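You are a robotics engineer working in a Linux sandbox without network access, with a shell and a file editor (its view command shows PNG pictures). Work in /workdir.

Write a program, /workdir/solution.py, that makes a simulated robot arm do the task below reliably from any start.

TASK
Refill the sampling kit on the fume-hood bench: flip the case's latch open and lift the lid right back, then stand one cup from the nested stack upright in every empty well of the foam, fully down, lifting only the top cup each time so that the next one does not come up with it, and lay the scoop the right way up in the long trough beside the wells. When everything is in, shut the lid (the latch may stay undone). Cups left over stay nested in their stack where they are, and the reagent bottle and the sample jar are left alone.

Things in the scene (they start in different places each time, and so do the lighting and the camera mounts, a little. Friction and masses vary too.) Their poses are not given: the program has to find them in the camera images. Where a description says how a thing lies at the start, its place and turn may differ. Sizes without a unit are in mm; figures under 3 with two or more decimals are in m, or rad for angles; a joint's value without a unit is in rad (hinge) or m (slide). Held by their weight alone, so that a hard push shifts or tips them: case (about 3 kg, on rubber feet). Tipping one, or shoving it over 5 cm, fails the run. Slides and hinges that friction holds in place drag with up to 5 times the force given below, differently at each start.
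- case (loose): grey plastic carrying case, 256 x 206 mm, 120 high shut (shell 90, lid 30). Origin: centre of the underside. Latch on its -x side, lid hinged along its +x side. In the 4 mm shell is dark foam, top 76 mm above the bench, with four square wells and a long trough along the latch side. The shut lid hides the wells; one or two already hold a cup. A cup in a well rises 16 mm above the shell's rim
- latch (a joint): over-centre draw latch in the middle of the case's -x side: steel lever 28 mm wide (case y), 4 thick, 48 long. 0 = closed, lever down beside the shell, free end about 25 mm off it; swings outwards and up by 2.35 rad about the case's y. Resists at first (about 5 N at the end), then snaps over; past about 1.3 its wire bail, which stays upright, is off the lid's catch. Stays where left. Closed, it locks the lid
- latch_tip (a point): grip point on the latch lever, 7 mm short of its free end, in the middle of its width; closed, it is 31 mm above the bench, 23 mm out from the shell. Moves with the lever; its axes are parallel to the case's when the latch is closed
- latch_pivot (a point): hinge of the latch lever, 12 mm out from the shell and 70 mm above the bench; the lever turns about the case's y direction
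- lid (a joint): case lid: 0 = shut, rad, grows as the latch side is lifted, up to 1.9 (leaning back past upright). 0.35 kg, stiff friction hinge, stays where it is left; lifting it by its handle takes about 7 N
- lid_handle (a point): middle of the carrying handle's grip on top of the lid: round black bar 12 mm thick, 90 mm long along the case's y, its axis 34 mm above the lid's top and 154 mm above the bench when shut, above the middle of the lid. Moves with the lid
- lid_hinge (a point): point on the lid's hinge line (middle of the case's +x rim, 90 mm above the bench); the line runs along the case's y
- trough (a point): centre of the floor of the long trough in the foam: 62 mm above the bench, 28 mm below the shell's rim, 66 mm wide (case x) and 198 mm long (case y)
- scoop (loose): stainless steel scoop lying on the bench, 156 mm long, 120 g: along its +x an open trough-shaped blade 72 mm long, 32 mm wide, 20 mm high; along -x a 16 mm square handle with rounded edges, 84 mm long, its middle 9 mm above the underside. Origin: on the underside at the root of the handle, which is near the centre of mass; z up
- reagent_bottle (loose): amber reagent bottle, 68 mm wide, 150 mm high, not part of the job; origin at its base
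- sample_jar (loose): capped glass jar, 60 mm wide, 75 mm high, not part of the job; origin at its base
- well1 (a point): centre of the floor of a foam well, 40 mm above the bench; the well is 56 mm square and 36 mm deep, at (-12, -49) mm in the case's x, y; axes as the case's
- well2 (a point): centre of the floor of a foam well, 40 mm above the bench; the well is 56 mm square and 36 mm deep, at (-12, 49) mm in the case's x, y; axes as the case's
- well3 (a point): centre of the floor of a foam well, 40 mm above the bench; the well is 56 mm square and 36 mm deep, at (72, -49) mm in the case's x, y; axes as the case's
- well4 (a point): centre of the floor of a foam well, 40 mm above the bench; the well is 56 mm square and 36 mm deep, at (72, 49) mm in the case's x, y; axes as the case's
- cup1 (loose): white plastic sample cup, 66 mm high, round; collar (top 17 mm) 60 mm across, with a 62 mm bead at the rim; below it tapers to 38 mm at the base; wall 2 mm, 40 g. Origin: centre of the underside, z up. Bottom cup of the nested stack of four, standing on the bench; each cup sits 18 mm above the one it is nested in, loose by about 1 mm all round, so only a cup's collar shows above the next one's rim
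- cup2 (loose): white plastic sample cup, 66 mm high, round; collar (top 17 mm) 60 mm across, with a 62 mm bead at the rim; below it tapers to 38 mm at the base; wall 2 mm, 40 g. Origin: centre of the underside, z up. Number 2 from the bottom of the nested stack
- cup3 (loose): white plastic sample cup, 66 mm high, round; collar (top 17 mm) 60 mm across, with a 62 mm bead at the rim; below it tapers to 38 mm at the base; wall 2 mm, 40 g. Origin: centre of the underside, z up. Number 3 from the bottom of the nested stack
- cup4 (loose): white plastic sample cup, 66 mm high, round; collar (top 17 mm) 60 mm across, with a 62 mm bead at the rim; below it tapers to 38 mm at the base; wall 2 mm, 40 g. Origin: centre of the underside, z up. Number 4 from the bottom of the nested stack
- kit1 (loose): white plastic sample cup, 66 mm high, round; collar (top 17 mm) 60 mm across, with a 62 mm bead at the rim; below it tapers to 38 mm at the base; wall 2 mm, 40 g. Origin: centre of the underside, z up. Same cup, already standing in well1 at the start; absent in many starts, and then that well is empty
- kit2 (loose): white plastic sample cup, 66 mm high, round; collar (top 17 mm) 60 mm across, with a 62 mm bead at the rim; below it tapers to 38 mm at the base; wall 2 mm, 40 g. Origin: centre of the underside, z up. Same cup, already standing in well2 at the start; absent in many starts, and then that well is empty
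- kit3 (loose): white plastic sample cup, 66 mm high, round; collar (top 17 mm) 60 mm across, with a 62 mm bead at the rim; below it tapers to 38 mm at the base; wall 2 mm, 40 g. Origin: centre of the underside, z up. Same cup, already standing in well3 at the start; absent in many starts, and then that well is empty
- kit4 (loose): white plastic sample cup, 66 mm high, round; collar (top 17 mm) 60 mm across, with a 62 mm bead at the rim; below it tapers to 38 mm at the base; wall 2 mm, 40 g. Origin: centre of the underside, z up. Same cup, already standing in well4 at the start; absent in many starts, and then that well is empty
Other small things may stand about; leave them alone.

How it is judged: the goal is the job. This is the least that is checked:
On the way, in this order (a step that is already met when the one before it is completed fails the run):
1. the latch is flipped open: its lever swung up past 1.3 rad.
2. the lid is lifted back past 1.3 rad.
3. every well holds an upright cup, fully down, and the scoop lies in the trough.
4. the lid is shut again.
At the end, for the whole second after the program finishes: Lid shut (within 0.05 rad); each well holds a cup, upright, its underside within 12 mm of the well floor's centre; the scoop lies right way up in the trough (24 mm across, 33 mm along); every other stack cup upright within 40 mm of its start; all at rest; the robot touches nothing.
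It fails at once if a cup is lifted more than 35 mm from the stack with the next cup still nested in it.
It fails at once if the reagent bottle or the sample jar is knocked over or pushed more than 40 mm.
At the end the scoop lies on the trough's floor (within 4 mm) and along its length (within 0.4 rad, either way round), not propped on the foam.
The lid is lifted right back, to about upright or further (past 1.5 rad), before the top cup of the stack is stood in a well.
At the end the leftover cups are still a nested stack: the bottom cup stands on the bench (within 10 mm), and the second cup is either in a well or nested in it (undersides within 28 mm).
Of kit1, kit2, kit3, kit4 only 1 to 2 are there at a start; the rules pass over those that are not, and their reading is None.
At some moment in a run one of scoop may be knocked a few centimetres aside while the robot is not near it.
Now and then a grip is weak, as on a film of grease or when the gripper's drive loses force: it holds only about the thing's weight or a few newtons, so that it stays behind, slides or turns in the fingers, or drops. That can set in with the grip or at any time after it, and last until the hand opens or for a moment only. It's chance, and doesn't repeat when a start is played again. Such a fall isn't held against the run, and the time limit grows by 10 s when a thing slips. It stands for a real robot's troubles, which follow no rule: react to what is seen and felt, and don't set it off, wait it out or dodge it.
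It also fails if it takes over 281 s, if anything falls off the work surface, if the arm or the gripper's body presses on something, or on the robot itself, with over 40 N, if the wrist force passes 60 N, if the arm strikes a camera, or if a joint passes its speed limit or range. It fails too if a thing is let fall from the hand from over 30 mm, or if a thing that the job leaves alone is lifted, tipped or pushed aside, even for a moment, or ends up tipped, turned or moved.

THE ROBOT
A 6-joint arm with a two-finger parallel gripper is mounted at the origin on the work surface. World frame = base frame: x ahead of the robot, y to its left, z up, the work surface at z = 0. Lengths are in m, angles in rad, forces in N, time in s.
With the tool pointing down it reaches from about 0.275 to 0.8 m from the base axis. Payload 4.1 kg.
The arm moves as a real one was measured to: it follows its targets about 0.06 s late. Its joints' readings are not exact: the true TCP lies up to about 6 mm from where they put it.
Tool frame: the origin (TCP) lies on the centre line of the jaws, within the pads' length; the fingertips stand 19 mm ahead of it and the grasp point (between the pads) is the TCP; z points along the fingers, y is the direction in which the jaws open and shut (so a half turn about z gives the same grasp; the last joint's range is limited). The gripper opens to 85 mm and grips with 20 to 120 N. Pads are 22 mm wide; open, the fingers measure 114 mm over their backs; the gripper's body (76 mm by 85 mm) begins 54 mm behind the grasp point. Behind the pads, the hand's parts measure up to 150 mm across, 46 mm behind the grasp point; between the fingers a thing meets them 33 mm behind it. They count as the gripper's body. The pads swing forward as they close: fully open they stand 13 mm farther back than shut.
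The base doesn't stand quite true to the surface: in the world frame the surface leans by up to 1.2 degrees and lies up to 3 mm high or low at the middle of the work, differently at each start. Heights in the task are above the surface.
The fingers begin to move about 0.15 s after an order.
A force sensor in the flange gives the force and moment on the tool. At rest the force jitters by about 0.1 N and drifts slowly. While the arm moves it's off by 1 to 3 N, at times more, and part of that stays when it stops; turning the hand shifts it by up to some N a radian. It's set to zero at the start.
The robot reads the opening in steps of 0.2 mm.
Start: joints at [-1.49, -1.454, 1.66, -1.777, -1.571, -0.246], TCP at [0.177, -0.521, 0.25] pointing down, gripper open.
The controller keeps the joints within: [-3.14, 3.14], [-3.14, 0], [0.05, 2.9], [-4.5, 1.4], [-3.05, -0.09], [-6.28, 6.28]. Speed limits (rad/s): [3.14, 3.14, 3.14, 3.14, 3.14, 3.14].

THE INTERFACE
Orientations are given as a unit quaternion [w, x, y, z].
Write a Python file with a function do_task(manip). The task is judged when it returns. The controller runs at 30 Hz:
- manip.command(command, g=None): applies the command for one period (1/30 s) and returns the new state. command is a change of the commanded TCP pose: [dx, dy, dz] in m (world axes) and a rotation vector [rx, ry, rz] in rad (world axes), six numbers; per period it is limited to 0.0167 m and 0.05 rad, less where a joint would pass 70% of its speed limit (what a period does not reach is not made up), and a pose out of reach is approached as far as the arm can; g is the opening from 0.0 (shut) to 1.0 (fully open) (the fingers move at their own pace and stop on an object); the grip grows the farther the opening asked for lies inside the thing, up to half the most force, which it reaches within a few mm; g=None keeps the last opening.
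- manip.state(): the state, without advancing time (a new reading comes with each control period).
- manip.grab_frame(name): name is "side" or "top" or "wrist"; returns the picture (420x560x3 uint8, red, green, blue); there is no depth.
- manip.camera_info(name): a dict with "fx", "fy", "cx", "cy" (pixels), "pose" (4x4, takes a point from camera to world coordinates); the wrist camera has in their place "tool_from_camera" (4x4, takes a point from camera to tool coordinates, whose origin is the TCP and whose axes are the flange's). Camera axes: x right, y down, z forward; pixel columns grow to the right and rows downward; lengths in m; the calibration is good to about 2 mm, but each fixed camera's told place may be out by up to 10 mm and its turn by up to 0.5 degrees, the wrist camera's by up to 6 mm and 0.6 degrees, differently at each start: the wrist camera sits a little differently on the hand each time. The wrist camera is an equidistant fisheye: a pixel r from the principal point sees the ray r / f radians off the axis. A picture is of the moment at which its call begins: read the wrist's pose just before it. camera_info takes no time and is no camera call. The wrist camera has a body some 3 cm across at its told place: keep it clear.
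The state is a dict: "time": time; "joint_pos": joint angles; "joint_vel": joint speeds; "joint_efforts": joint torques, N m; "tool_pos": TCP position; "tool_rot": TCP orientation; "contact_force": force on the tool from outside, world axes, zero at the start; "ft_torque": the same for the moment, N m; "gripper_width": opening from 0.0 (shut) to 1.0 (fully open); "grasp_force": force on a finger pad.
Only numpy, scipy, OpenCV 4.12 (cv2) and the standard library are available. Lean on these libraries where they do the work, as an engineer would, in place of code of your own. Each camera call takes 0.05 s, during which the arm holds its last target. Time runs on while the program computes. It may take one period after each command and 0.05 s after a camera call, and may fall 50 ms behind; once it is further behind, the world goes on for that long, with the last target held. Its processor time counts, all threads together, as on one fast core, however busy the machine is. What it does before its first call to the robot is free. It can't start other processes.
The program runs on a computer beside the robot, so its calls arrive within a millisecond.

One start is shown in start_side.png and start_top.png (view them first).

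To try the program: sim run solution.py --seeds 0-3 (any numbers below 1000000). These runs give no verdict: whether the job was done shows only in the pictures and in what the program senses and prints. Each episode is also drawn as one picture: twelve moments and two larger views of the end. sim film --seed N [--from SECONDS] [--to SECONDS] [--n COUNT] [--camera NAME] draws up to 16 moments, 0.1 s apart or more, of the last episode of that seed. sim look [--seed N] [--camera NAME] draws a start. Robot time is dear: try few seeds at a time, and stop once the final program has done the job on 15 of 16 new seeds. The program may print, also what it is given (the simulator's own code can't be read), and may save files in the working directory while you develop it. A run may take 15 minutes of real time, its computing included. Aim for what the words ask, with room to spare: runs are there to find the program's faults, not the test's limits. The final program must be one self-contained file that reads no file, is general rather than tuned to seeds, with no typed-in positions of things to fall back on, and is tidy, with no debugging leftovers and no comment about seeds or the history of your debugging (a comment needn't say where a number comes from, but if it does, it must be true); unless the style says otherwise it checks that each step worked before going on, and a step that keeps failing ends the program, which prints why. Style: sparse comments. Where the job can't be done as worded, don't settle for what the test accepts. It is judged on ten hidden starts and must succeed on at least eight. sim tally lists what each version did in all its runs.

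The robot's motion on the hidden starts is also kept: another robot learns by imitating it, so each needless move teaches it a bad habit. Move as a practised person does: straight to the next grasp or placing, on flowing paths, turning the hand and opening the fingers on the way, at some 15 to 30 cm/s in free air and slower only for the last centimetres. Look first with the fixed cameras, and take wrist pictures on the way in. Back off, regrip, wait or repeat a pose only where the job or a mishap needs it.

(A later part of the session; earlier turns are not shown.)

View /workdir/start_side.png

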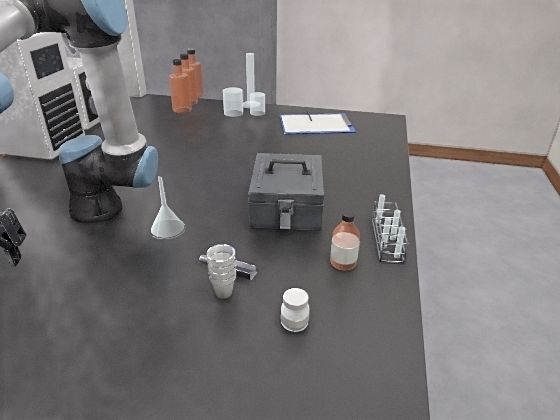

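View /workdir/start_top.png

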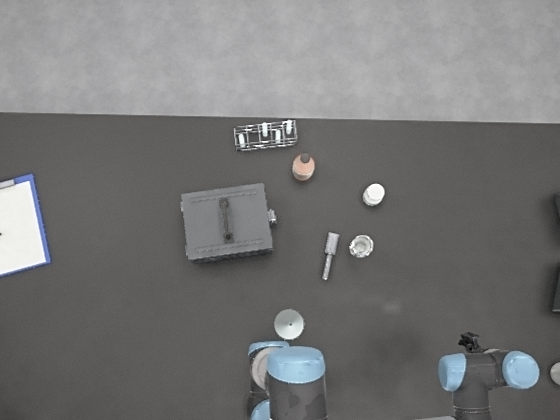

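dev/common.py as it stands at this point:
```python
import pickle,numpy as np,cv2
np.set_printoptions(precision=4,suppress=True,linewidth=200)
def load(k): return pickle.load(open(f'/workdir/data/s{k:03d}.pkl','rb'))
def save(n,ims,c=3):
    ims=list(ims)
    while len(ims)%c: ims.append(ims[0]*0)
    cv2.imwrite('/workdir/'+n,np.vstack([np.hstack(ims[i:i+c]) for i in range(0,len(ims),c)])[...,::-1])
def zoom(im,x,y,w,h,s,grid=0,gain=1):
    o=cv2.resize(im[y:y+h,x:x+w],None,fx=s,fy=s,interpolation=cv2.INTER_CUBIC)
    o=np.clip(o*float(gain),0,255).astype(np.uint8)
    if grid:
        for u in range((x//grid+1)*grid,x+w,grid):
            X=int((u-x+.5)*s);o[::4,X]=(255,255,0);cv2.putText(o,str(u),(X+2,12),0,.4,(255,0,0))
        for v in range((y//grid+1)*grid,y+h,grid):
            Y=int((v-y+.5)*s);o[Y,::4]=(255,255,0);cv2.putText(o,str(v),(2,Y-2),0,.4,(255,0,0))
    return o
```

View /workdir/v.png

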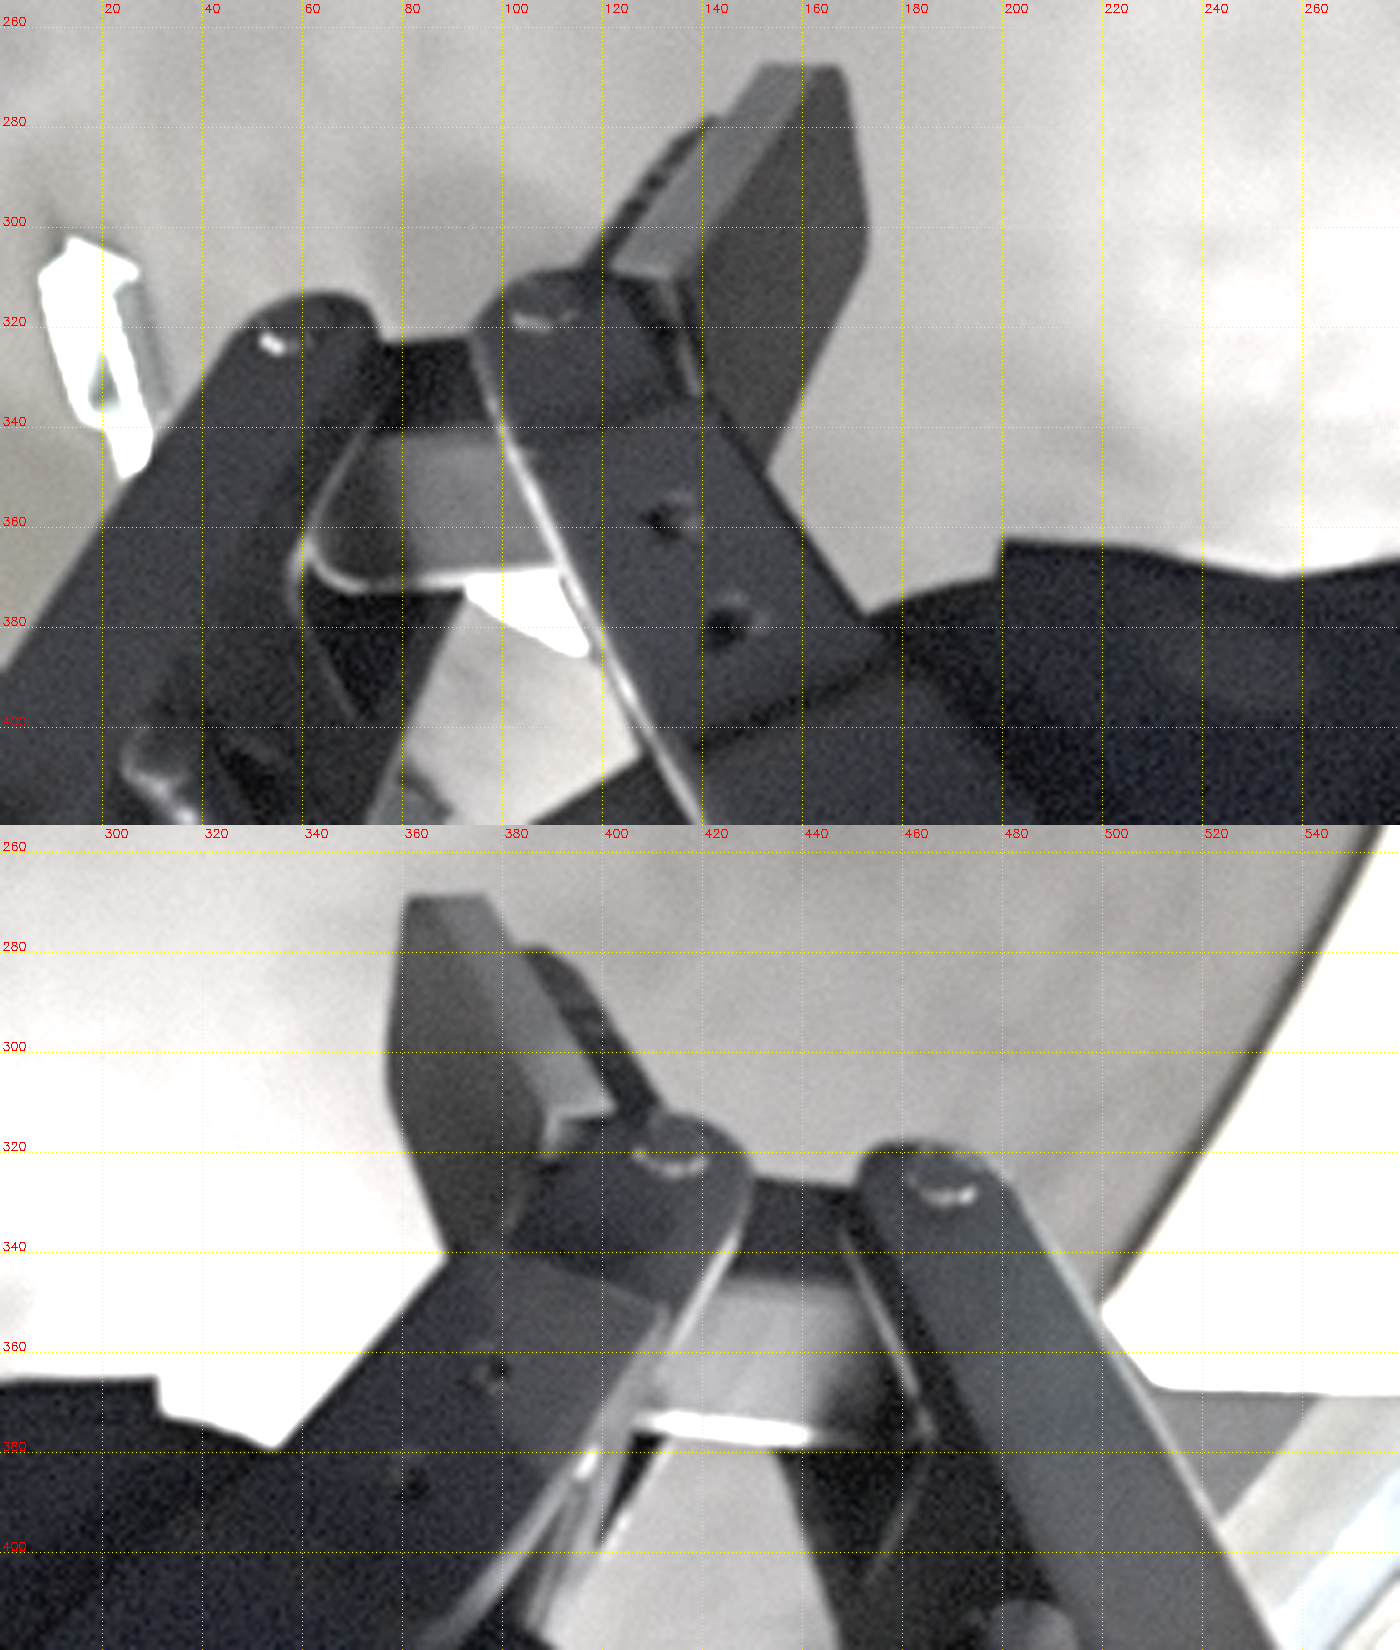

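```bash
cd /workdir/dev; cat > handba.py <<'E'
from common import *
from scipy.optimize import least_squares
from scipy.spatial.transform import Rotation as Rot
info=load(0)['wrist'][1];T0=info['tool_from_camera'];f=info['fx'];c=np.array([info['cx'],info['cy']])
print(info['fx'],info['fy'])
def cam(p):
    T=T0.copy();T[:3,3]+=p[:3];T[:3,:3]=Rot.from_rotvec(p[3:]).as_matrix()@T0[:3,:3];return T
def proj(T,P):
    Q=(P-T[:3,3])@T[:3,:3];r=np.hypot(Q[...,0],Q[...,1]);return c+f*Q[...,:2]*(np.arctan2(r,Q[...,2])/r)[...,None]
def ray(T,uv):
    d=(np.array(uv)-c)/f;a=np.hypot(*d);return T[:3,:3]@np.r_[d/a*np.sin(a),np.cos(a)]
def onx(T,uv,x):
    r=ray(T,uv);return T[:3,3]+r*(x-T[0,3])/r[0]
A=np.array([[.011,-.0425,.006],[.011,.0425,.006],[-.011,-.0425,.006],[-.011,.0425,.006]])
U=np.array([[168,267.6],[360.7,268.5],[174,305],[356.5,308]])
r=least_squares(lambda p:np.r_[(proj(cam(p),A)-U).ravel(),p[:3]/.003,p[3:]/.004],np.zeros(6));print(r.x,r.fun);p12=r.x;T=cam(p12)
segs=[((154,267.3),(165,267.7),.011,.011),((168.5,271),(173,298),.009,-.008),((171,310),(157,339),-.011,-.011),((151,269.3),(145,276.5),.011,.011),
((79,322.7),(90,321.9),.0065,.0065),((43,324.5),(8,376),.0135,.0135),((59,313.4),(67,313.2),.0135,.0135),((156,354),(169,372),.0195,.0195),((203,362.6),(222,364),.017,.017),((199.7,364.2),(199.2,368.2),.017,.017),((97,317),(104,311),.0195,.0195)]
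S=np.array([[onx(T,a,xa),onx(T,b,xb)] for a,b,xa,xb in segs]);print(S.reshape(-1,6)*1000)
ns=[4,8,8,3,4,8,3,6,6,2,3]
def pts(S):
    P=np.vstack([np.linspace(a,b,n) for (a,b),n in zip(S,ns)]);t=np.vstack([np.tile((b-a)/np.linalg.norm(b-a),(n,1)) for (a,b),n in zip(S,ns)])
    m=np.array([1,-1,1]);return np.vstack([P,P*m]),np.vstack([t,t*m])
sg=np.repeat([1,1,1,-1,1,-1,1,1,1,-1,1],ns);sg=np.r_[sg,-sg]
G=[cv2.GaussianBlur(load(k)['wrist'][0].astype(np.float32).mean(2),(0,0),.7) for k in range(24)]
def match(g,T,P,t,R):
    u=proj(T,P);d=proj(T,P+t*1e-4)-u;d/=np.linalg.norm(d,axis=1)[:,None];n=np.c_[d[:,1],-d[:,0]]*sg[:,None]
    s=np.arange(-R-1,R+1.1,.5);m=(u[:,None]+n[:,None]*s[None,:,None]).astype(np.float32)
    pr=cv2.remap(g,m[...,0],m[...,1],cv2.INTER_CUBIC,borderMode=cv2.BORDER_REPLICATE);e=pr[:,2:]-pr[:,:-2]
    i=e[:,1:-1].argmax(1)+1;k=np.arange(len(i));a,b,cc=e[k,i-1],e[k,i],e[k,i+1]
    o=s[i+1]+.5*np.clip(.5*(a-cc)/np.minimum(a-2*b+cc,-1e-6),-1,1)
    return u+n*o[:,None],n,(b>4)*1.
ps=np.zeros((24,6));S0=S.copy()
for k in range(24):
    P,t=pts(S)
    for R in(20,12,6,3):
        u,n,w=match(G[k],cam(ps[k]),P,t,R)
        ps[k]=least_squares(lambda p:np.r_[((proj(cam(p),P)-u)*n).sum(1)*w,p[:3]/.003,p[3:]/.004],ps[k],loss='soft_l1',f_scale=1,x_scale=.001).x
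for R in(4,3,2,2):
    P,t=pts(S);M=[match(G[k],cam(ps[k]),P,t,R) for k in range(24)]
    def res(x):
        S=x[:S0.size].reshape(S0.shape);ps=x[S0.size:].reshape(24,6);P,_=pts(S)
        r=[((proj(cam(ps[k]),P)-M[k][0])*M[k][1]).sum(1)*M[k][2]/.3 for k in range(24)]
        r=np.concatenate(r);r=np.sign(r)*np.sqrt(4*np.log1p(r*r/4))
        return np.r_[r,(ps/[.003,.003,.003,.004,.004,.004]).ravel(),(S-S0).ravel()/.003,(S[0,:,0]-.011)/1e-4,(S[2,:,0]+.011)/1e-4,(S[1:3,:,1].ravel()+.0425)/2e-4,(S[0,:,2]-S[1,:,2])/1e-4,S[1,0,2]*1e4-S[1,1,2]*1e4]
    r=least_squares(res,np.r_[S.ravel(),ps.ravel()],x_scale=.001,max_nfev=15);S=r.x[:S0.size].reshape(S0.shape);ps=r.x[S0.size:].reshape(24,6);print(r.cost,np.median(abs(r.fun[:24*110]))*.3)
print(np.round(S.reshape(-1,6)*1000,1).tolist());print(ps*1000);print(ps.mean(0)*1000,ps.std(0)*1000)
ims=[]
for k in(0,1,15,17):
    o=zoom(load(k)['wrist'][0],0,255,560,165,3)
    for u in proj(cam(ps[k]),pts(S)[0]):cv2.circle(o,(int((u[0]+.5)*3),int((u[1]-254.5)*3)),1,(255,0,0),-1)
    ims.append(o)
save('v.png',ims,1)
E
python3 handba.py
```

View /workdir/v.png

```text
325.19226210127806 325.19226210127806
[-0.0003 -0.      0.0057  0.0007 -0.0002 -0.0013] [ 0.2251 -1.512  -0.0971 -1.2841  0.9021  2.129  -1.0592  0.7754 -0.0867 -0.0139  1.907   0.1857 -0.0621 -0.3182]
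[[ 11.     -48.8042   4.2232  11.     -43.4956   4.3116]
 [  9.     -42.3623   5.0935  -8.     -43.9806   9.3352]
 [-11.     -43.7068   3.3885 -11.     -43.5209 -18.6177]
 [ 11.     -49.5121   2.177   11.     -49.7782  -4.6226]
 [  6.5    -66.8479 -35.6377   6.5    -62.5404 -34.1467]
 [ 13.5    -72.7754 -48.5508  13.5    -68.7585 -74.6865]
 [ 13.5    -70.5078 -40.8291  13.5    -67.2906 -39.9419]
 [ 19.5    -24.0463 -59.9546  19.5    -18.8822 -65.8117]
 [ 17.     -12.2209 -58.9506  17.      -7.3408 -59.0308]
 [ 17.     -12.9441 -59.6308  17.     -12.7827 -61.0963]
 [ 19.5    -48.3466 -47.2246  19.5    -47.5681 -43.6719]]
1307.4718342693345 0.15024726504137076
1968.1973219365868 0.1849476745348926
1229.2392450167322 0.1257348214660738
1200.265489920496 0.16380983902219595
[[10.5, -50.4, 1.0, 11.0, -43.4, 1.5], [5.9, -42.5, 1.3, -21.1, -42.4, 1.5], [-10.7, -43.1, 0.2, -10.7, -42.9, -20.5], [11.4, -48.5, 1.5, 11.8, -48.6, -4.0], [6.0, -66.6, -37.6, 6.4, -62.1, -36.4], [12.5, -73.3, -47.8, 12.0, -70.4, -73.2], [12.9, -70.0, -42.5, 13.5, -66.8, -42.2], [17.2, -24.6, -61.2, 16.9, -20.3, -66.1], [9.7, -11.3, -54.1, 10.2, -6.9, -55.1], [17.0, -15.6, -60.4, 16.7, -15.8, -60.0], [20.1, -49.2, -46.0, 18.5, -47.1, -44.7]]
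[[ 4.5412 -3.0955  1.4508 -7.2821  0.2866  2.2181]
 [ 2.9066  3.6573  0.4603 -2.0055  6.484   3.8798]
 [ 6.1081 -0.9213 -1.0412  5.2233 -1.3544 -4.4907]
 [ 0.6106 -1.1087  2.0186 -3.8513  2.7792  0.567 ]
 [-0.0314 -0.2233 -5.169  -1.0907  3.0324  6.4142]
 [-2.4287 -2.1344 -2.9315  1.0081 -2.5767 -4.9969]
 [ 1.313  -2.4177  3.7497 -2.5382  1.7671  1.3917]
 [ 1.1699  2.1178  0.7998  3.3252  2.5835  5.8733]
 [ 2.8228  2.1238  0.804   5.9273  0.549  -4.2517]
 [ 2.3194 -2.4731  1.594   3.2307 -6.8791 -0.4534]
 [ 5.1831  3.1219 -3.2097 -3.2208 -1.2759  2.8014]
 [ 5.7606 -0.9852 -2.3911  8.5118  3.6873  0.1556]
 [-0.6037 -0.7316  3.3631 -3.5113 -0.8515 -3.7558]
 [ 2.1645 -2.7999  2.7308  6.205  -5.3431 -1.8974]
 [ 4.1105 -2.2928  0.8181 -2.8805 -0.9511 -0.528 ]
 [-0.9634  4.3475  2.7607 -3.73   10.4731 -1.3915]
 [ 4.05    0.9657  2.6595  4.3306  3.7292 -1.8239]
 [-1.8741  0.8553  3.3215  4.9223 -2.2152 -5.9066]
 [ 4.9179 -1.6464  3.9601  1.5224 -2.0982 -6.5959]
 [ 3.4485  2.144   0.1575  1.0649 -4.6285 -7.0251]
 [ 0.2243 -0.9701  1.3924 -3.2183  7.6884  1.9036]
 [-0.1872  0.3442  1.1207  6.366  -2.2542  1.1816]
 [ 4.2614 -0.5072 -1.8757  1.8784 -5.2713  4.4352]
 [ 2.1034 -0.6532  4.1806  5.0693  4.5462 -3.8418]]
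[ 2.1636 -0.1368  0.8635  1.0524  0.4961 -0.6724] [2.4007 2.0828 2.4483 4.1847 4.2397 3.812 ]
```

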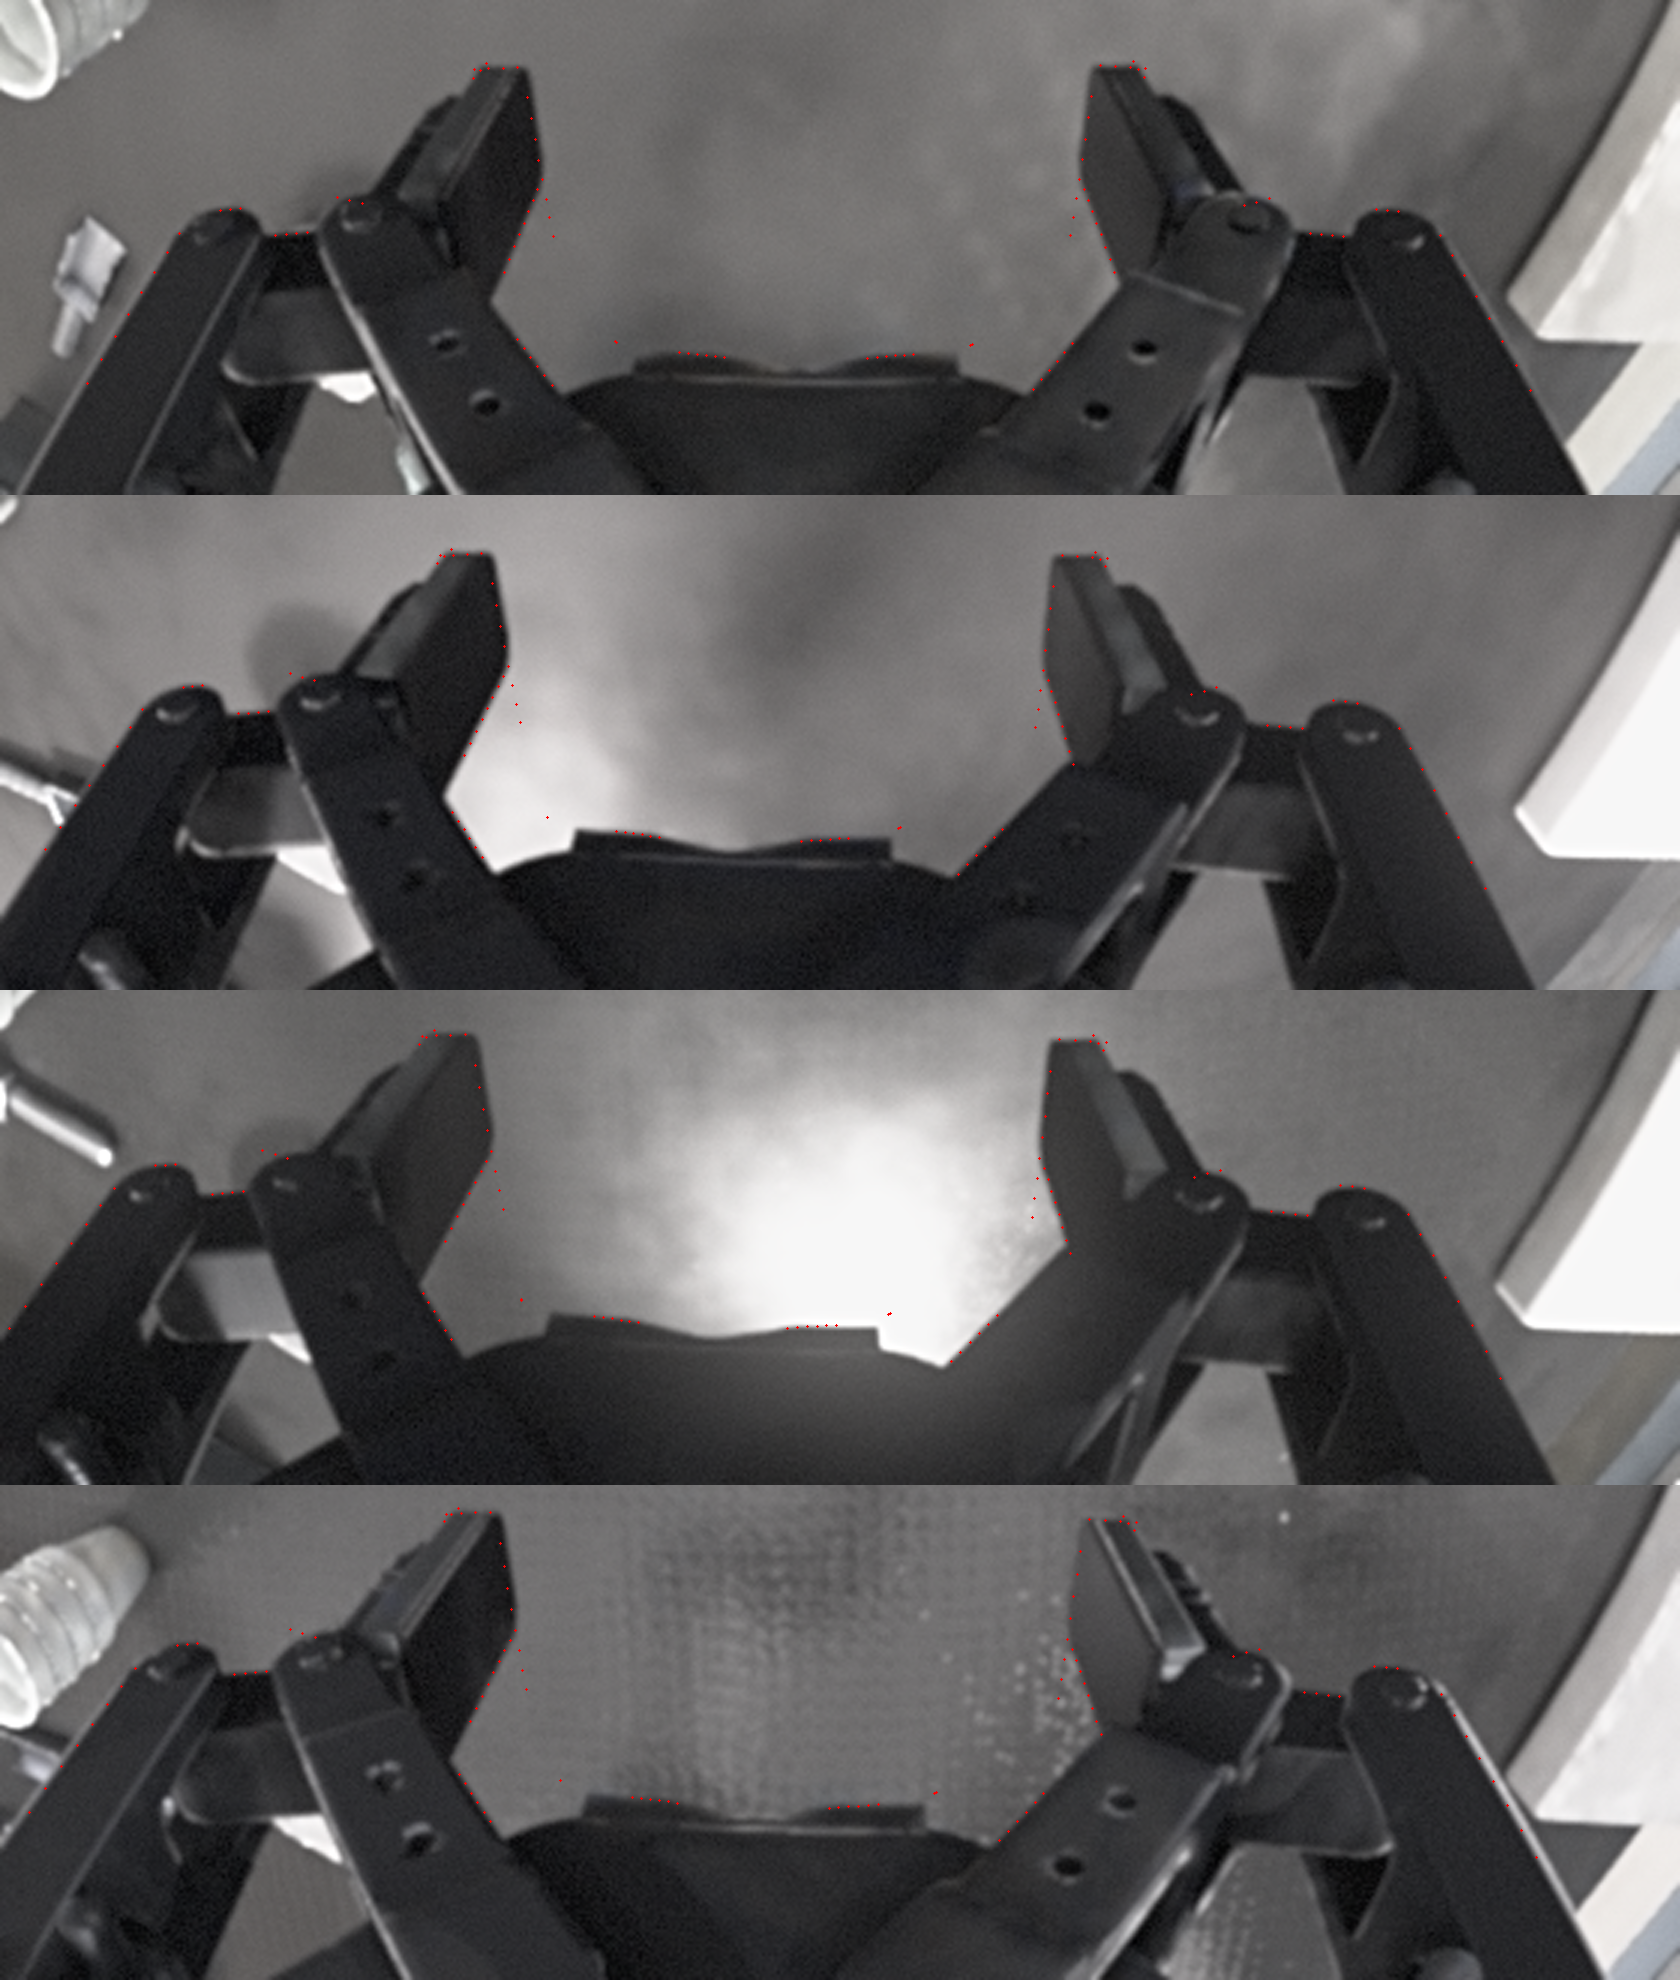

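```bash
cd /workdir/dev; python3 - <<'E'
s=open('handba.py').read()
s=s.replace("(S-S0).ravel()/.003,","(S-S0).ravel()/.005,(proj(cam(ps[12]),S)-U0).ravel()/.2,")
s=s.replace("ps=np.zeros((24,6));","U0=np.array([[a,b] for a,b,_,_ in segs]);ps=np.zeros((24,6));")
s=s.replace("(S[1:3,:,1].ravel()+.0425)/2e-4,","(S[1:3,:,1].ravel()+.0427)/4e-4,")
s=s.replace("for R in(4,3,2,2)","for R in(4,3,2,2,2)")
open('handba.py','w').write(s)
E
python3 handba.py | tail -32
```

View /workdir/v.png

```text
 [ 19.5    -48.3466 -47.2246  19.5    -47.5681 -43.6719]]
1406.7407934603355 0.15876012476818438
1177.2515169196236 0.15231420764858555
1153.3904259565525 0.1563798270512573
1140.12585201625 0.15280192567044423
1150.7819570109364 0.15376503099743377
[[10.7, -49.7, 3.4, 10.7, -44.2, 3.5], [9.0, -42.8, 3.6, -5.4, -42.8, 3.6], [-10.7, -43.6, 1.0, -10.7, -43.5, -21.1], [12.2, -49.2, -1.5, 11.8, -49.6, -7.7], [6.0, -68.2, -37.0, 6.6, -63.3, -36.1], [12.8, -74.0, -50.1, 12.4, -70.9, -76.3], [13.2, -71.9, -42.4, 13.8, -68.0, -42.2], [18.0, -25.6, -60.6, 17.9, -20.3, -66.7], [10.4, -14.9, -54.5, 10.3, -9.4, -54.4], [11.2, -15.4, -56.0, 11.1, -15.5, -57.6], [11.6, -57.5, -38.7, 13.1, -55.1, -36.6]]
[[ 5.7475 -3.1364  0.5893 -7.7827  1.0841  1.8243]
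 [ 4.2149  3.6044 -0.3746 -2.838   5.9629  2.9634]
 [ 7.373  -0.8651 -1.9294  4.9778 -0.8807 -4.505 ]
 [ 1.8211 -1.0448  1.188  -3.9326  3.1184  0.4366]
 [ 1.1773 -0.2379 -6.0881 -1.6369  3.1396  5.8992]
 [-1.3129 -2.0279 -3.825   1.4151 -1.6035 -4.9807]
 [ 2.4544 -2.4371  2.9139 -2.7481  2.7089  0.9017]
 [ 2.3198  2.1314 -0.1486  2.5282  3.8694  5.5517]
 [ 3.9902  2.114  -0.0878  5.6552  1.5912 -5.2272]
 [ 3.5219 -2.4107  0.7788  3.0211 -6.969   0.0275]
 [ 6.4255  3.0149 -4.0866 -4.4136 -0.9879  1.8213]
 [ 6.9577 -0.964  -3.2183  8.3297  4.3136 -0.3685]
 [ 0.4397 -0.9242  2.4363 -5.1595  1.3816 -4.7136]
 [ 3.3355 -2.7288  1.8823  6.1608 -4.8705 -1.6029]
 [ 5.2987 -2.3855 -0.0523 -3.6935 -0.1508 -1.3257]
 [ 0.3057  4.4239  1.9319 -3.5337 10.0995 -2.2344]
 [ 5.2982  0.9696  1.8448  4.0762  3.9249 -2.6048]
 [-0.7516  0.8523  2.5077  4.6896 -1.4953 -6.5387]
 [ 6.1679 -1.5561  3.082   1.5973 -1.5058 -6.1753]
 [ 4.6724  2.0576 -0.8273 -0.0326 -3.4151 -7.9073]
 [ 1.4494 -0.8712  0.6344 -3.1247  7.4767  2.0644]
 [ 0.964   0.3848  0.2635  6.3589 -1.5465  0.7222]
 [ 5.5889 -0.6118 -2.7535  1.1476 -5.5208  3.0681]
 [ 3.4029 -0.7152  3.3694  4.4619  4.1896 -4.4844]]
[ 3.3693 -0.1402  0.0013  0.6468  0.9964 -1.1412] [2.436  2.0699 2.4664 4.3336 4.0537 3.7606]
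```

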